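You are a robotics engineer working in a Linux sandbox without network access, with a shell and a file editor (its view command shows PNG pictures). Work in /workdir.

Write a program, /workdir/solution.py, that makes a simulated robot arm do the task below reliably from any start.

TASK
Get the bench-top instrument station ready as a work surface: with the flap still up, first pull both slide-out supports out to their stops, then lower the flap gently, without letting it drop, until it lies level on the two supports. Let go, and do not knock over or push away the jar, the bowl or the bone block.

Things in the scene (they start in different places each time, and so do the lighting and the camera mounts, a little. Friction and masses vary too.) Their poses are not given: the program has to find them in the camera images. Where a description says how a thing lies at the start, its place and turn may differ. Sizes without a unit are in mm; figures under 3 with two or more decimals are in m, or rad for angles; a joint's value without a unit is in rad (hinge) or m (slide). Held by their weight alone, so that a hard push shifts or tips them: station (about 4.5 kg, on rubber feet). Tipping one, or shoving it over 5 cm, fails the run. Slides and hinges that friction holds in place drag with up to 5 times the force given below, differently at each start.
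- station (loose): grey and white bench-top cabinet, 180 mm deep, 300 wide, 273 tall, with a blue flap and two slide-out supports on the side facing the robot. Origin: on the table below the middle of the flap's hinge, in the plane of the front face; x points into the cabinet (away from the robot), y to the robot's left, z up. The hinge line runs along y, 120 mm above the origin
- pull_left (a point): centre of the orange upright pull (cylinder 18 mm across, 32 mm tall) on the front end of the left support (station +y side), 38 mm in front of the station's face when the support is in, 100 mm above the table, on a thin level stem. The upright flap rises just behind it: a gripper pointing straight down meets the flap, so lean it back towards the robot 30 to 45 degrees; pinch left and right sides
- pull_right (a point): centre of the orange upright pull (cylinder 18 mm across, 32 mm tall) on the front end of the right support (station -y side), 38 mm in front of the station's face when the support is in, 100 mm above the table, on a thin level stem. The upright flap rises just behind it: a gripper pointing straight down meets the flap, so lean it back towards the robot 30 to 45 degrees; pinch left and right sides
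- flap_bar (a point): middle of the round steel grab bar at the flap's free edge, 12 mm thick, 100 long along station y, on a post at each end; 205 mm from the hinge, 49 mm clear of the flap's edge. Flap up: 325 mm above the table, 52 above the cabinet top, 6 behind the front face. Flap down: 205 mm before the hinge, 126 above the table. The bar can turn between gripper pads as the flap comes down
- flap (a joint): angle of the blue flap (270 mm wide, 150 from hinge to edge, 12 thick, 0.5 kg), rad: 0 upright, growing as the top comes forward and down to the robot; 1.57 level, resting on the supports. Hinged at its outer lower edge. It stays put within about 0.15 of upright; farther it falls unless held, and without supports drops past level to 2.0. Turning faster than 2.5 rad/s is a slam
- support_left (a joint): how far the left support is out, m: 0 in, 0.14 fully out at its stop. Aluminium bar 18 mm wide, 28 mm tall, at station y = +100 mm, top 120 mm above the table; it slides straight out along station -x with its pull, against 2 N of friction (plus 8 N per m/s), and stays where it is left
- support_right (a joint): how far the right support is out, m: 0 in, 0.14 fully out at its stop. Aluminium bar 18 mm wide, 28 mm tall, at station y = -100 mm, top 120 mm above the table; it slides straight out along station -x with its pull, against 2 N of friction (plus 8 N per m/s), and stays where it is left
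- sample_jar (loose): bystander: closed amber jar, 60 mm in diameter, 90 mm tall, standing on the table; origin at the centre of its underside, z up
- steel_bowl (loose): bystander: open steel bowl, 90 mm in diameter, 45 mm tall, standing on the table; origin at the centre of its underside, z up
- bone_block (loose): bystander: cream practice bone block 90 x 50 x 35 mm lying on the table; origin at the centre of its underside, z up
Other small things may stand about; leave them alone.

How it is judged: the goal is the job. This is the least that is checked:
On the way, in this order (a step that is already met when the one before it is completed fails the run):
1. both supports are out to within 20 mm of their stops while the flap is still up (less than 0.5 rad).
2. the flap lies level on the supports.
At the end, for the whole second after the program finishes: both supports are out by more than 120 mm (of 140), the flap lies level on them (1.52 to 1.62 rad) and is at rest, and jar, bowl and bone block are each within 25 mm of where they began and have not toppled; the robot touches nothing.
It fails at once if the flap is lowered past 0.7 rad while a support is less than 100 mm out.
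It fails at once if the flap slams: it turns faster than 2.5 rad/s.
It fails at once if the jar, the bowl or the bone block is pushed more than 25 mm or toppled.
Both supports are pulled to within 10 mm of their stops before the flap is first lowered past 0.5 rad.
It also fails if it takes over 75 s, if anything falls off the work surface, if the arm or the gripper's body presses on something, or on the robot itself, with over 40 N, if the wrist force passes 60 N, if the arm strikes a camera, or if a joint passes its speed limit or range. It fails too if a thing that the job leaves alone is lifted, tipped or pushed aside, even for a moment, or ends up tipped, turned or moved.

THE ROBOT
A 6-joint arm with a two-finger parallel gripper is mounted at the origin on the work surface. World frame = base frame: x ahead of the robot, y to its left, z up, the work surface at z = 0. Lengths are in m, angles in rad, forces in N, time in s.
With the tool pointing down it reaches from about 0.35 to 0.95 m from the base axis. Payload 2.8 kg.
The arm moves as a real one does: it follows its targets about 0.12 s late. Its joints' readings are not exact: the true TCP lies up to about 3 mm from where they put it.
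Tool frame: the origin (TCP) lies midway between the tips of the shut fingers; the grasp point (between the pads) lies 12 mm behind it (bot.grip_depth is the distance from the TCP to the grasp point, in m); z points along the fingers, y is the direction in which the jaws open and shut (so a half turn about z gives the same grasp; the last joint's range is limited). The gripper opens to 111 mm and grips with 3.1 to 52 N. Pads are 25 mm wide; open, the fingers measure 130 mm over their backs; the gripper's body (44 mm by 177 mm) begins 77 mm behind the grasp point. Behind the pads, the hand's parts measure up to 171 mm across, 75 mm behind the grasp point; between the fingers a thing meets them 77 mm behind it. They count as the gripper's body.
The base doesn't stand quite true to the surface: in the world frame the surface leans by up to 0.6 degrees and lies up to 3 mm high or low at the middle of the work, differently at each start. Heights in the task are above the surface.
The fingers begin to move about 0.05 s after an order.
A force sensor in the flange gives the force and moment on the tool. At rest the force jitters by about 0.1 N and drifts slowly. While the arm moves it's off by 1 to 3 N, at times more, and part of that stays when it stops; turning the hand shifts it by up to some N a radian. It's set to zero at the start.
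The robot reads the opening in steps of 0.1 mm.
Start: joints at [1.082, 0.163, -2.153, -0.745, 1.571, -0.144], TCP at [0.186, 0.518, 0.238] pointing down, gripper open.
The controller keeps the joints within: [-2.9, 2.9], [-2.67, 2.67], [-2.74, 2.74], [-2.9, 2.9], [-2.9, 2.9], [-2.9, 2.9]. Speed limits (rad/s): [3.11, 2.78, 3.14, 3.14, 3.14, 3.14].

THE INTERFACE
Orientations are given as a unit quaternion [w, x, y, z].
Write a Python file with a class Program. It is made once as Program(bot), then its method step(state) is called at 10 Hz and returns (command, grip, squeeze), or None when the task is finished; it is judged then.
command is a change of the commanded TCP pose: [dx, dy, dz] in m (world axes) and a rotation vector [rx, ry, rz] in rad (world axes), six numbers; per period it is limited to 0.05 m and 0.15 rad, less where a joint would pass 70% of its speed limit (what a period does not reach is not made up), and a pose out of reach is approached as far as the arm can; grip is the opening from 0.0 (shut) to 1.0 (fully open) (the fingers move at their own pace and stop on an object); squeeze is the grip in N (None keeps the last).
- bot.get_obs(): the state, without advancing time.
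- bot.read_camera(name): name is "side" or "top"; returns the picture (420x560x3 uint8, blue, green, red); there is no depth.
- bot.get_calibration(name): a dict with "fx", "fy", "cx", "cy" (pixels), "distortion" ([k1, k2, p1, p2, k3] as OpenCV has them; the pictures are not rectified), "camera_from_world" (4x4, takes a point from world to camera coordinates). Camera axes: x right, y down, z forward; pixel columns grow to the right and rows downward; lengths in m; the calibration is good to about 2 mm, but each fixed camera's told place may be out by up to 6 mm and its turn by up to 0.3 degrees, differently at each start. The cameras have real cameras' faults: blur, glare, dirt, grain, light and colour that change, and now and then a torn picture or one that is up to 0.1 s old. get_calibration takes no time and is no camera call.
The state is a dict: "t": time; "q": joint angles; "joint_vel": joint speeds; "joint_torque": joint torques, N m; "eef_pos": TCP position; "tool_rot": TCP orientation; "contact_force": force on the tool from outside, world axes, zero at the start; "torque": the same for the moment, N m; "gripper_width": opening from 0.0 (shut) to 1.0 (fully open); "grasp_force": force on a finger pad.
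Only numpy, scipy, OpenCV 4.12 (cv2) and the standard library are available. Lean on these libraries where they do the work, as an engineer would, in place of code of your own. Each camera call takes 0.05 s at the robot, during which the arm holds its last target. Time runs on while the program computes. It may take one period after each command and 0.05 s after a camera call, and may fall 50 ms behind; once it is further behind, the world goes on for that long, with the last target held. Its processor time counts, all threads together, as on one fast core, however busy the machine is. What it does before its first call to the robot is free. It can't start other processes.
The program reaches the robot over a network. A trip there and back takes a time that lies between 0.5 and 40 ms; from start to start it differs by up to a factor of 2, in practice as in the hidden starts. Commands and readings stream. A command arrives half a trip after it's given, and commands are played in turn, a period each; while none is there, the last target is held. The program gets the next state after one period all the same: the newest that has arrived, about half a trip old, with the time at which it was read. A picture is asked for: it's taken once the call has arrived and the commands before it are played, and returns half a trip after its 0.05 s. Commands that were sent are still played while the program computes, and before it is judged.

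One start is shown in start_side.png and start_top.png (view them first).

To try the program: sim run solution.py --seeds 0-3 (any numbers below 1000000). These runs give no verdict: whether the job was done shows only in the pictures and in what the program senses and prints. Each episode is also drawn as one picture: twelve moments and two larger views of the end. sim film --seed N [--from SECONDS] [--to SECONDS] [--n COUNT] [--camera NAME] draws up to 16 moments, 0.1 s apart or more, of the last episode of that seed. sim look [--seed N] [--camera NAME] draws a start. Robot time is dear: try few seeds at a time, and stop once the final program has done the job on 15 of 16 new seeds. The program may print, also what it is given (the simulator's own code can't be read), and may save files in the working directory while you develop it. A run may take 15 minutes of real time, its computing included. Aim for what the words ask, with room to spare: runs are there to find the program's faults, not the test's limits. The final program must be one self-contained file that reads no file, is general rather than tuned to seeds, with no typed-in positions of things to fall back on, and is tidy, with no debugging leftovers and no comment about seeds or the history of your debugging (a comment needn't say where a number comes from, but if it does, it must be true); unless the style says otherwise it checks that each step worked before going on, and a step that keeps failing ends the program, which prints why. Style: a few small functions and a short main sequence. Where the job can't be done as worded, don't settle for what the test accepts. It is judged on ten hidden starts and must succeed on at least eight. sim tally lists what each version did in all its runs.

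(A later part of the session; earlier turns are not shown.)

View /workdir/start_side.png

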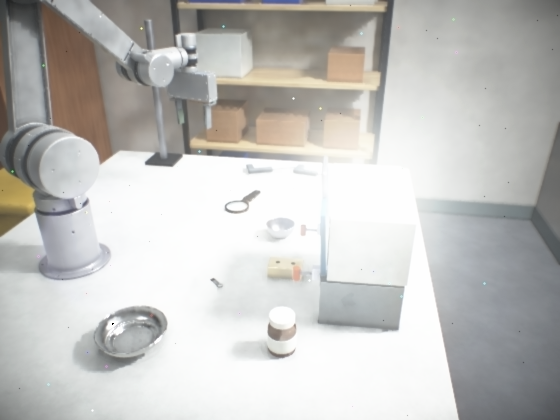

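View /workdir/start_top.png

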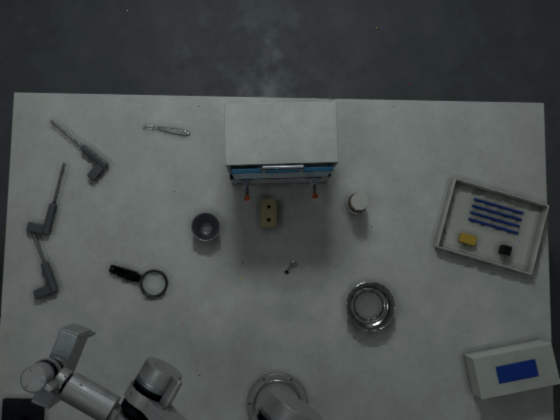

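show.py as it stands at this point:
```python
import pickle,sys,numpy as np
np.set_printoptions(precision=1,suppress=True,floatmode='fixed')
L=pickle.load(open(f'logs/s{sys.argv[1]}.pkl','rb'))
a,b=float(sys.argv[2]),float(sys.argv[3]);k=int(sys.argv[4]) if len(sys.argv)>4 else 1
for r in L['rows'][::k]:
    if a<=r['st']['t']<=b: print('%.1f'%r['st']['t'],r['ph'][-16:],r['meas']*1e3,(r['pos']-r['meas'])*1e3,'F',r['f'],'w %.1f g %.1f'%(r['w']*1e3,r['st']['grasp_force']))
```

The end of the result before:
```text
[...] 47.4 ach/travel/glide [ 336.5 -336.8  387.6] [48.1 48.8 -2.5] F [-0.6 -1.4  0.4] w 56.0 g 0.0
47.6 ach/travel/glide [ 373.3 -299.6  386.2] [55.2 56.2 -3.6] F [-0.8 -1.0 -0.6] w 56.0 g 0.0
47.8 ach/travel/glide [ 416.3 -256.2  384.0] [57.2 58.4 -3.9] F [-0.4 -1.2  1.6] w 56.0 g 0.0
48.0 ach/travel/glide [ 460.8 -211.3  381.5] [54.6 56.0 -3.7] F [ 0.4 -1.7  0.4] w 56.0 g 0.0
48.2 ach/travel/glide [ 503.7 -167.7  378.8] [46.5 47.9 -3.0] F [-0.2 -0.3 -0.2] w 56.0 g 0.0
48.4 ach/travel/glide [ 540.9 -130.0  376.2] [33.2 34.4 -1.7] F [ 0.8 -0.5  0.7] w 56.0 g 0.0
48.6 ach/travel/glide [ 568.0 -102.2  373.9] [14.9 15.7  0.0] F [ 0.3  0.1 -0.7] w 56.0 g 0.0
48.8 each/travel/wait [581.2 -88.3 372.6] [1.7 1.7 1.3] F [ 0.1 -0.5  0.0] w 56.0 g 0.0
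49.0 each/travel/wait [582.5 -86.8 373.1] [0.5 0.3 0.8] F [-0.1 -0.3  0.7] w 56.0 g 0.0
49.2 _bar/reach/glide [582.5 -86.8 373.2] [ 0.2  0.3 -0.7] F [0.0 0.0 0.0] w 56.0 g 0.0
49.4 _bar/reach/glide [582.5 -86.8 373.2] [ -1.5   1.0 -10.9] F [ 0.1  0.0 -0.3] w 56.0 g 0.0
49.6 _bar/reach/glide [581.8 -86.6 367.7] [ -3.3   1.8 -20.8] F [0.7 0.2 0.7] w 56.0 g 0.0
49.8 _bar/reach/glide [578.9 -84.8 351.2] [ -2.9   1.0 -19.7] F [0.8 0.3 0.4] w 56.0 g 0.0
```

```bash
cd /workdir; python3 show.py 2 16.4 24;  python3 show.py 2 50 64 2
```

View /workdir/pics/film_18_2.png

```text
16.4 aw_support/pinch [542.3  32.5  96.7] [-1.8 -2.8  0.1] F [ 3.3 -9.6  3.6] w 19.7 g 4.0
16.5 aw_support/pinch [542.2  32.2  96.7] [-1.6 -2.5  0.1] F [ 4.2 -5.2  2.0] w 17.4 g 29.9
16.6 aw_support/pinch [542.2  32.2  96.7] [-1.6 -2.5  0.1] F [ 4.9 -4.8  1.6] w 17.3 g 29.9
16.7 aw_support/slide [542.2  32.2  96.7] [-2.5 -2.2  0.1] F [ 5.6 -5.1  1.1] w 17.3 g 29.9
16.8 aw_support/slide [542.1  32.2  96.7] [-5.0 -1.2  0.1] F [ 5.7 -5.0  1.1] w 17.3 g 29.9
16.9 aw_support/slide [541.8  32.3  96.7] [-8.5  0.2  0.1] F [ 6.0 -3.5  3.3] w 17.3 g 29.9
17.0 aw_support/slide [540.7  32.7  96.5] [-12.2   1.6   0.5] F [ 7.5 -2.1  8.1] w 17.3 g 29.9
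17.1 aw_support/slide [538.7  33.3  96.3] [-15.6   3.2   1.2] F [ 8.5  1.9 17.7] w 17.3 g 29.9
17.2 aw_support/slide [535.1  34.5  96.3] [-17.9   4.7   1.6] F [11.5  9.0 16.4] w 17.3 g 30.0
17.3 aw_support/slide [529.8  36.0  96.3] [-18.6   5.9   1.9] F [11.3 10.2 14.0] w 17.3 g 30.0
17.4 aw_support/slide [523.6  38.1  96.4] [-18.3   6.3   2.1] F [10.7  6.6  9.7] w 17.3 g 30.0
17.5 aw_support/slide [517.2  40.5  96.4] [-17.4   6.2   2.3] F [9.6 3.3 9.7] w 17.3 g 30.0
17.6 aw_support/slide [510.9  42.8  96.4] [-15.9   5.8   2.5] F [8.6 0.7 8.6] w 17.3 g 29.9
17.7 aw_support/slide [505.0  44.9  96.4] [-13.8   5.2   2.6] F [ 7.7 -0.1  6.9] w 17.3 g 29.9
17.8 aw_support/slide [499.6  46.9  96.4] [-10.9   4.2   2.8] F [ 8.0 -0.9  6.3] w 17.3 g 29.9
17.9 aw_support/slide [495.1  48.5  96.4] [-7.3  2.9  2.8] F [ 7.0 -1.8  5.0] w 17.3 g 29.9
18.0 aw_support/slide [491.8  49.7  96.4] [-3.9  1.7  2.9] F [ 7.4 -2.5  5.3] w 17.3 g 29.9
18.1 aw_support/slide [489.9  50.4  96.5] [-2.1  1.0  3.0] F [ 7.2 -1.4  4.4] w 17.3 g 29.9
18.2 upport/feel_stop [489.3  50.6  96.5] [-2.2  1.1  3.1] F [ 7.5 -1.2  4.6] w 17.3 g 29.9
18.3 upport/feel_stop [489.2  50.6  96.5] [-2.9  1.4  3.1] F [ 7.5 -0.8  3.9] w 17.3 g 29.9
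18.4 upport/feel_stop [488.8  50.7  96.4] [-3.2  1.7  3.2] F [8.3 1.6 5.5] w 17.3 g 29.9
18.5 upport/feel_stop [488.1  51.0  96.5] [-3.2  1.7  3.2] F [ 7.6 -0.3  2.4] w 17.3 g 29.9
18.6 upport/feel_stop [487.2  51.3  96.5] [-3.1  1.6  3.2] F [ 7.0 -1.6  2.3] w 17.3 g 29.9
18.7 upport/feel_stop [486.4  51.6  96.5] [-3.0  1.6  3.2] F [ 7.1 -2.0  2.0] w 17.3 g 29.9
18.8 upport/feel_stop [485.7  51.9  96.5] [-3.0  1.6  3.2] F [ 7.1 -2.0  2.5] w 17.3 g 29.9
18.9 upport/feel_stop [484.9  52.2  96.5] [-3.0  1.6  3.2] F [ 7.0 -2.2  2.5] w 17.3 g 29.9
19.0 upport/feel_stop [484.2  52.5  96.5] [-3.0  1.7  3.2] F [ 6.4 -2.2  2.1] w 17.3 g 29.9
19.1 upport/feel_stop [483.4  52.7  96.5] [-3.0  1.7  3.2] F [ 6.5 -2.5  1.8] w 17.3 g 29.9
19.2 upport/feel_stop [482.6  53.0  96.5] [-3.0  1.7  3.2] F [ 6.9 -2.2  1.6] w 17.3 g 29.9
19.3 upport/feel_stop [481.9  53.3  96.5] [-3.0  1.7  3.2] F [ 6.9 -2.6  1.9] w 17.3 g 29.9
19.4 upport/feel_stop [481.1  53.6  96.5] [-3.0  1.7  3.2] F [ 6.9 -2.8  1.7] w 17.3 g 29.9
19.5 upport/feel_stop [480.4  53.8  96.5] [-2.9  1.7  3.2] F [ 6.7 -3.1  1.6] w 17.3 g 29.9
19.6 upport/feel_stop [479.6  54.1  96.5] [-2.9  1.8  3.3] F [ 6.1 -3.4  2.1] w 17.3 g 29.9
19.7 upport/feel_stop [478.9  54.4  96.5] [-2.9  1.8  3.2] F [ 6.4 -3.6  1.8] w 17.3 g 29.9
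19.8 upport/feel_stop [478.1  54.6  96.5] [-2.9  1.8  3.2] F [ 6.5 -3.5  1.7] w 17.3 g 29.9
19.9 upport/feel_stop [477.4  54.9  96.5] [-2.9  1.8  3.3] F [ 6.8 -3.6  1.4] w 17.3 g 29.9
20.0 upport/feel_stop [476.6  55.2  96.5] [-2.9  1.8  3.2] F [ 6.4 -3.7  1.6] w 17.3 g 29.9
20.1 upport/feel_stop [475.9  55.5  96.5] [-2.9  1.8  3.3] F [ 6.0 -4.0  1.2] w 17.3 g 29.9
20.2 upport/feel_stop [475.1  55.7  96.5] [-2.9  1.9  3.3] F [ 6.4 -3.3  1.1] w 17.3 g 29.9
20.3 upport/feel_stop [474.3  56.0  96.5] [-2.9  1.9  3.3] F [ 6.2 -4.2  1.6] w 17.3 g 29.9
20.4 upport/feel_stop [473.6  56.3  96.5] [-2.9  1.9  3.3] F [ 6.1 -4.4  1.6] w 17.3 g 29.9
20.5 upport/feel_stop [472.9  56.5  96.5] [-2.9  1.9  3.3] F [ 6.5 -4.6  1.2] w 17.3 g 29.9
20.6 upport/feel_stop [472.1  56.8  96.5] [-2.9  1.9  3.3] F [ 6.1 -4.4  1.8] w 17.3 g 29.9
20.7 upport/feel_stop [471.4  57.1  96.5] [-2.9  2.0  3.3] F [ 5.8 -4.6  1.2] w 17.3 g 29.9
20.8 upport/feel_stop [470.6  57.4  96.5] [-2.9  2.0  3.3] F [ 5.9 -4.8  1.6] w 17.3 g 29.9
20.9 upport/feel_stop [469.8  57.6  96.5] [-2.9  2.0  3.3] F [ 6.1 -4.4  1.8] w 17.3 g 29.9
21.0 upport/feel_stop [469.1  57.9  96.5] [-2.8  2.0  3.3] F [ 6.3 -4.0  1.6] w 17.3 g 29.9
21.1 upport/feel_stop [468.3  58.2  96.5] [-2.8  2.0  3.3] F [ 5.9 -4.4  1.7] w 17.3 g 29.9
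21.2 upport/feel_stop [467.6  58.4  96.5] [-2.8  2.1  3.3] F [ 5.7 -3.8  1.6] w 17.3 g 29.9
21.3 upport/feel_stop [466.8  58.7  96.5] [-2.8  2.1  3.3] F [ 5.8 -4.5  1.9] w 17.3 g 29.9
21.4 upport/feel_stop [466.1  59.0  96.5] [-2.8  2.1  3.3] F [ 6.2 -4.9  1.4] w 17.3 g 29.9
21.5 upport/feel_stop [465.3  59.3  96.5] [-2.8  2.1  3.3] F [ 6.0 -5.1  2.0] w 17.3 g 29.9
21.6 upport/feel_stop [464.6  59.5  96.5] [-2.8  2.0  3.3] F [ 5.9 -5.8  2.1] w 17.3 g 29.9
21.7 upport/feel_stop [463.8  59.8  96.5] [-2.8  2.0  3.3] F [ 5.7 -5.5  2.3] w 17.3 g 29.9
21.8 upport/feel_stop [463.4  59.9  96.6] [0.3 0.9 3.1] F [13.9 -6.8 -5.3] w 17.3 g 29.9
21.9 let_go/jaws/wait [462.9  59.9  96.6] [0.9 0.9 3.1] F [12.7 -7.9 -4.3] w 17.3 g 29.9
22.0 let_go/jaws/wait [462.9  59.9  96.6] [0.9 0.8 3.1] F [11.2 -7.1 -3.2] w 17.6 g 14.8
22.1 let_go/jaws/wait [462.7  60.1  96.5] [1.1 0.7 3.3] F [ 0.4 -0.3  0.3] w 25.9 g 0.0
22.2 orts/let_go/jaws [462.9  60.0  96.9] [0.9 0.7 2.8] F [ 0.2 -0.2  0.1] w 37.7 g 0.0
22.3 orts/let_go/jaws [463.4  60.0  98.2] [0.3 0.7 1.6] F [-0.0 -0.6 -0.1] w 50.0 g 0.0
22.4 orts/let_go/jaws [463.8  60.6  99.3] [-0.0  0.2  0.5] F [-0.6 -1.2 -0.3] w 55.3 g 0.0
22.5 orts/let_go/jaws [463.8  60.9  99.6] [-0.0 -0.1  0.2] F [-0.7 -1.2 -0.7] w 55.9 g 0.0
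22.6 rts/let_go/glide [463.6  60.9  99.4] [ 0.2 -0.2  3.3] F [0.0 0.0 0.0] w 56.0 g 0.0
22.7 rts/let_go/glide [463.5  60.9  99.4] [ 0.3 -0.2 11.3] F [ 0.0 -0.0  0.4] w 56.0 g 0.0
22.8 rts/let_go/glide [462.7  61.0  99.9] [ 1.1 -0.2 22.0] F [-0.4  0.8 -0.2] w 56.0 g 0.0
22.9 rts/let_go/glide [461.1  61.0 103.7] [ 2.7 -0.3 31.1] F [0.5 0.5 0.2] w 56.0 g 0.0
23.0 rts/let_go/glide [460.2  61.1 112.9] [ 3.6 -0.3 34.7] F [-0.1  0.8  0.3] w 56.0 g 0.0
23.1 rts/let_go/glide [460.9  61.0 125.8] [ 2.9 -0.3 33.1] F [-0.1  0.4  1.3] w 56.0 g 0.0
23.2 rts/let_go/glide [461.4  61.0 139.5] [ 2.4 -0.3 27.3] F [0.9 1.4 0.7] w 56.0 g 0.0
23.3 rts/let_go/glide [461.8  61.0 152.3] [ 2.0 -0.3 17.4] F [0.8 1.5 0.8] w 56.0 g 0.0
23.4 ach/travel/glide [462.1  61.0 162.8] [ 2.6 -5.7  6.5] F [0.6 0.5 0.4] w 56.0 g 0.0
23.5 ach/travel/glide [462.7  61.0 169.2] [  4.6 -20.5  -1.4] F [0.6 1.2 0.8] w 56.0 g 0.0
23.6 ach/travel/glide [463.4  60.8 170.7] [  7.7 -42.5  -5.0] F [-1.0  2.2 -1.0] w 56.0 g 0.0
23.7 ach/travel/glide [469.5  52.4 174.3] [  6.3 -61.6 -11.2] F [1.3 2.2 1.4] w 56.0 g 0.0
23.8 ach/travel/glide [473.3  34.7 173.3] [  7.7 -74.5 -13.1] F [0.6 1.7 1.0] w 56.0 g 0.0
23.9 ach/travel/glide [478.2  10.2 171.0] [  8.3 -81.6 -13.8] F [-1.0  1.2 -0.4] w 56.0 g 0.0
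50.0 _bar/reach/glide [576.2 -83.8 334.4] [ -1.9   0.7 -13.1] F [ 0.1 -0.8  0.0] w 56.0 g 0.0
50.2 e_bar/reach/wait [574.3 -83.1 322.5] [-0.2  0.1 -2.7] F [ 1.2 -1.0  0.1] w 56.0 g 0.0
50.4 e_bar/reach/wait [573.8 -82.8 319.0] [ 0.3 -0.2  0.8] F [0.1 0.3 0.8] w 56.0 g 0.0
50.6 /pinch/jaws/wait [573.9 -82.9 319.1] [ 0.1 -0.1  0.7] F [-0.3  0.3  0.0] w 55.9 g 0.0
50.8 e_bar/pinch/jaws [573.9 -82.9 319.1] [ 0.1 -0.1  0.7] F [-0.1  0.1 -0.3] w 35.6 g 0.0
51.0 e_bar/pinch/jaws [573.9 -82.8 319.1] [ 0.1 -0.1  0.7] F [-1.8  0.8  3.0] w 11.8 g 3.9
51.2 take_bar/pinch [573.9 -82.8 319.1] [ 0.1 -0.1  0.7] F [-2.6  1.4  3.1] w 11.7 g 10.0
51.4 lower_flap [573.9 -82.8 319.1] [-0.2 -0.0  0.7] F [-2.6  1.1  3.1] w 11.7 g 10.0
51.6 lower_flap [573.8 -82.8 319.0] [-1.8  0.6  1.0] F [-1.8  1.1  8.9] w 11.7 g 10.0
51.8 lower_flap [574.1 -82.9 318.9] [-5.4  2.1  1.7] F [-3.9  1.2 20.3] w 11.7 g 10.0
52.0 lower_flap [572.0 -82.2 318.6] [-8.1  3.3  2.3] F [ 3.6  1.7 15.1] w 11.7 g 10.0
52.2 lower_flap [567.0 -80.1 318.2] [-9.2  3.7  2.4] F [ 2.1 -1.1 10.9] w 11.7 g 10.0
52.4 lower_flap [560.7 -77.6 317.5] [-10.2   4.1   2.3] F [ 1.9 -1.7  7.4] w 11.7 g 10.0
52.6 lower_flap [553.4 -74.7 316.3] [-11.2   4.6   1.8] F [ 2.0 -1.1  6.5] w 11.7 g 10.0
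52.8 lower_flap [545.2 -71.4 314.6] [-12.1   5.0   1.2] F [ 1.6 -1.7  4.7] w 11.7 g 10.0
53.0 lower_flap [536.0 -67.8 312.3] [-12.8   5.3   0.2] F [ 3.0 -0.8  3.6] w 11.7 g 10.0
53.2 lower_flap [525.0 -63.5 309.4] [-11.9   5.1  -1.2] F [ 5.4 -0.1 -7.6] w 11.7 g 10.0
53.4 lower_flap [514.2 -59.2 305.9] [-11.6   5.0  -3.4] F [  7.2  -0.6 -10.9] w 11.7 g 10.0
53.6 lower_flap [504.7 -55.4 301.9] [-12.7   5.5  -5.7] F [ 3.3 -0.6 -4.2] w 11.7 g 10.0
53.8 lower_flap [494.3 -51.2 296.8] [-13.0   5.6  -7.9] F [ 3.6 -2.1 -1.9] w 11.7 g 10.0
54.0 lower_flap [483.8 -46.9 290.4] [-13.0   5.5  -9.5] F [ 0.1 -3.3  2.0] w 11.7 g 10.0
54.2 lower_flap [473.1 -42.5 282.6] [-12.6   5.2 -10.5] F [-3.0 -1.9  5.3] w 11.7 g 10.0
54.4 lower_flap [462.7 -38.3 274.0] [-12.0   4.9 -11.4] F [-2.5 -2.3  5.6] w 11.7 g 10.0
54.6 lower_flap [452.7 -34.3 264.5] [-11.0   4.5 -12.1] F [-2.2 -1.4  4.5] w 11.7 g 10.0
54.8 lower_flap [443.3 -30.6 254.3] [-10.0   4.0 -12.6] F [-5.0 -0.8  5.6] w 11.7 g 10.0
55.0 lower_flap [434.7 -27.1 243.6] [ -8.8   3.5 -12.8] F [-4.2 -0.6  4.4] w 11.7 g 10.0
55.2 lower_flap [427.6 -24.2 233.9] [ -8.1   3.2 -14.3] F [ 1.7 -1.9 -0.3] w 11.7 g 10.0
55.4 lower_flap [421.8 -21.9 225.3] [ -7.5   3.0 -17.0] F [ 5.0 -2.8 -3.2] w 11.7 g 10.0
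55.6 lower_flap [414.7 -18.9 211.8] [ -5.2   1.9 -14.2] F [-10.9   2.7   6.3] w 11.7 g 10.0
55.8 lower_flap [409.0 -16.5 199.6] [ -3.8   1.3 -12.0] F [-10.7   2.6   7.0] w 11.7 g 10.0
56.0 lower_flap [405.0 -14.9 189.9] [ -3.2   1.1 -11.9] F [-7.6  0.8  2.9] w 11.7 g 10.0
56.2 lower_flap [401.6 -13.5 180.4] [ -2.3   0.7 -11.1] F [-4.5  2.0  2.9] w 11.7 g 10.0
56.4 lower_flap [398.9 -12.4 171.5] [-1.5  0.3 -9.7] F [-5.2  1.7  1.7] w 11.7 g 10.0
56.6 lower_flap [396.8 -11.5 163.5] [-0.8 -0.0 -8.1] F [-4.9  2.6  2.2] w 11.5 g 10.0
56.8 lower_flap [395.3 -10.8 156.7] [-0.2 -0.3 -6.3] F [-4.8  1.8  1.3] w 11.5 g 10.0
57.0 lower_flap [394.2 -10.4 151.3] [ 0.2 -0.5 -4.4] F [-4.4  2.3  1.4] w 11.4 g 10.0
57.2 lower_flap [393.5 -10.1 147.4] [ 0.5 -0.6 -2.2] F [-4.4  2.4  0.6] w 11.4 g 10.0
57.4 lower_flap [393.1  -9.9 145.1] [ 0.6 -0.7 -1.0] F [-4.3  2.5  1.2] w 11.4 g 10.0
57.6 lower_flap [392.9  -9.9 144.2] [ 0.4 -0.6 -1.7] F [-4.6  3.6  1.1] w 11.4 g 10.0
57.8 lower_flap [392.7  -9.8 142.7] [ 0.3 -0.5 -1.8] F [-3.5  4.2  1.5] w 11.4 g 10.0
58.0 lower_flap [392.5  -9.7 141.1] [ 0.2 -0.5 -1.8] F [-4.5  3.3  1.6] w 11.4 g 10.0
58.2 lower_flap [392.2  -9.6 139.3] [ 0.2 -0.4 -1.7] F [-3.0  4.1  0.9] w 11.4 g 10.0
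58.4 lower_flap [392.0  -9.5 137.8] [ 0.2 -0.3 -1.8] F [-2.1  4.6  0.8] w 11.2 g 9.9
58.6 lower_flap [391.8  -9.5 136.2] [ 0.2 -0.2 -1.8] F [-2.0  5.3  1.3] w 11.2 g 9.9
58.8 lower_flap [391.7  -9.2 134.6] [ 0.1 -0.3 -1.8] F [-3.5  0.3  0.8] w 11.2 g 9.9
59.0 lower_flap [391.4  -9.1 132.5] [ 0.1 -0.4 -1.4] F [-3.6 -0.4  0.3] w 11.2 g 9.9
59.2 lower_flap [391.3  -9.0 130.8] [ 0.1 -0.3 -1.3] F [-4.0  1.2  0.5] w 11.2 g 9.9
59.4 lower_flap [391.1  -9.0 129.1] [ 0.1 -0.3 -1.3] F [-3.9  1.8  0.9] w 11.2 g 9.9
59.6 lower_flap [391.0  -9.0 127.5] [ 0.0 -0.2 -1.3] F [-3.6  2.2  1.1] w 11.2 g 9.9
59.8 lower_flap [390.8  -8.9 125.9] [-0.0 -0.2 -1.3] F [-3.2  3.2  0.6] w 11.2 g 9.9
60.0 lower_flap [390.7  -8.9 124.3] [-0.0 -0.2 -1.4] F [-3.4  3.7  0.6] w 11.1 g 9.9
60.2 lower_flap [390.6  -8.9 122.7] [-0.1 -0.1 -1.4] F [-3.1  4.6  1.2] w 11.1 g 9.8
60.4 lower_flap [390.5  -8.8 121.1] [-0.0  0.0 -1.4] F [-2.2  5.0  1.1] w 11.1 g 9.8
60.6 lower_flap [390.4  -8.8 119.5] [-0.0  0.2 -1.5] F [-1.2  5.2  0.8] w 11.1 g 9.8
60.8 lower_flap [390.3  -8.8 117.8] [ 0.0  0.3 -1.4] F [-1.7  5.7  0.5] w 11.1 g 9.8
61.0 lower_flap [390.3  -8.6 116.2] [ 0.0  0.2 -1.5] F [-2.6  1.7  0.1] w 11.1 g 9.8
61.2 lower_flap [390.2  -8.6 114.5] [ 0.1  0.2 -1.5] F [-1.2  1.0  0.8] w 11.1 g 9.9
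61.4 let_go/jaws/wait [390.0  -8.4 113.0] [ 0.3 -0.0  0.1] F [-5.6  2.1  6.5] w 11.2 g 3.3
61.6 let_go/jaws [389.9  -8.4 112.1] [0.4 0.0 0.9] F [-0.2 -0.9 -0.6] w 31.4 g 0.0
61.8 let_go/jaws [389.9  -8.4 112.1] [0.4 0.0 0.9] F [-0.3 -0.8 -0.4] w 53.9 g 0.0
62.0 let_go/jaws [389.9  -8.4 112.1] [0.4 0.0 0.9] F [-0.3 -0.7 -0.4] w 56.0 g 0.0
62.2 let_go/glide [389.9  -8.4 112.1] [ 2.7 -0.9 14.6] F [-0.2 -0.1  0.3] w 56.0 g 0.0
62.4 let_go/glide [386.0  -7.5 115.1] [11.2 -3.7 39.8] F [ 0.2  0.1 -1.8] w 56.0 g 0.0
62.6 let_go/glide [392.0  -9.0 142.0] [ 8.9 -3.8 36.2] F [-0.3 -0.2 -0.1] w 56.0 g 0.0
62.8 ide/travel/glide [397.6 -10.3 169.6] [ 3.2 -5.3 13.9] F [ 0.9  0.6 -0.6] w 56.0 g 0.0
63.0 ide/travel/glide [399.2 -11.2 179.9] [ -3.9 -23.8  14.8] F [ 0.2  1.7 -0.0] w 56.0 g 0.0
63.2 ide/travel/glide [395.3 -27.0 187.5] [ -9.8 -42.6  27.0] F [-0.3  0.2 -0.5] w 56.0 g 0.0
63.4 ide/travel/glide [387.7 -59.1 207.3] [-15.0 -56.1  33.3] F [ 0.6  0.0 -0.0] w 56.0 g 0.0
63.6 ide/travel/glide [ 375.9 -101.9  232.3] [-18.0 -65.3  38.2] F [ 0.9  1.0 -1.4] w 56.0 g 0.0
63.8 ide/travel/glide [ 361.9 -152.5  261.8] [-19.4 -68.9  39.7] F [-0.4  1.1 -1.1] w 56.0 g 0.0
```

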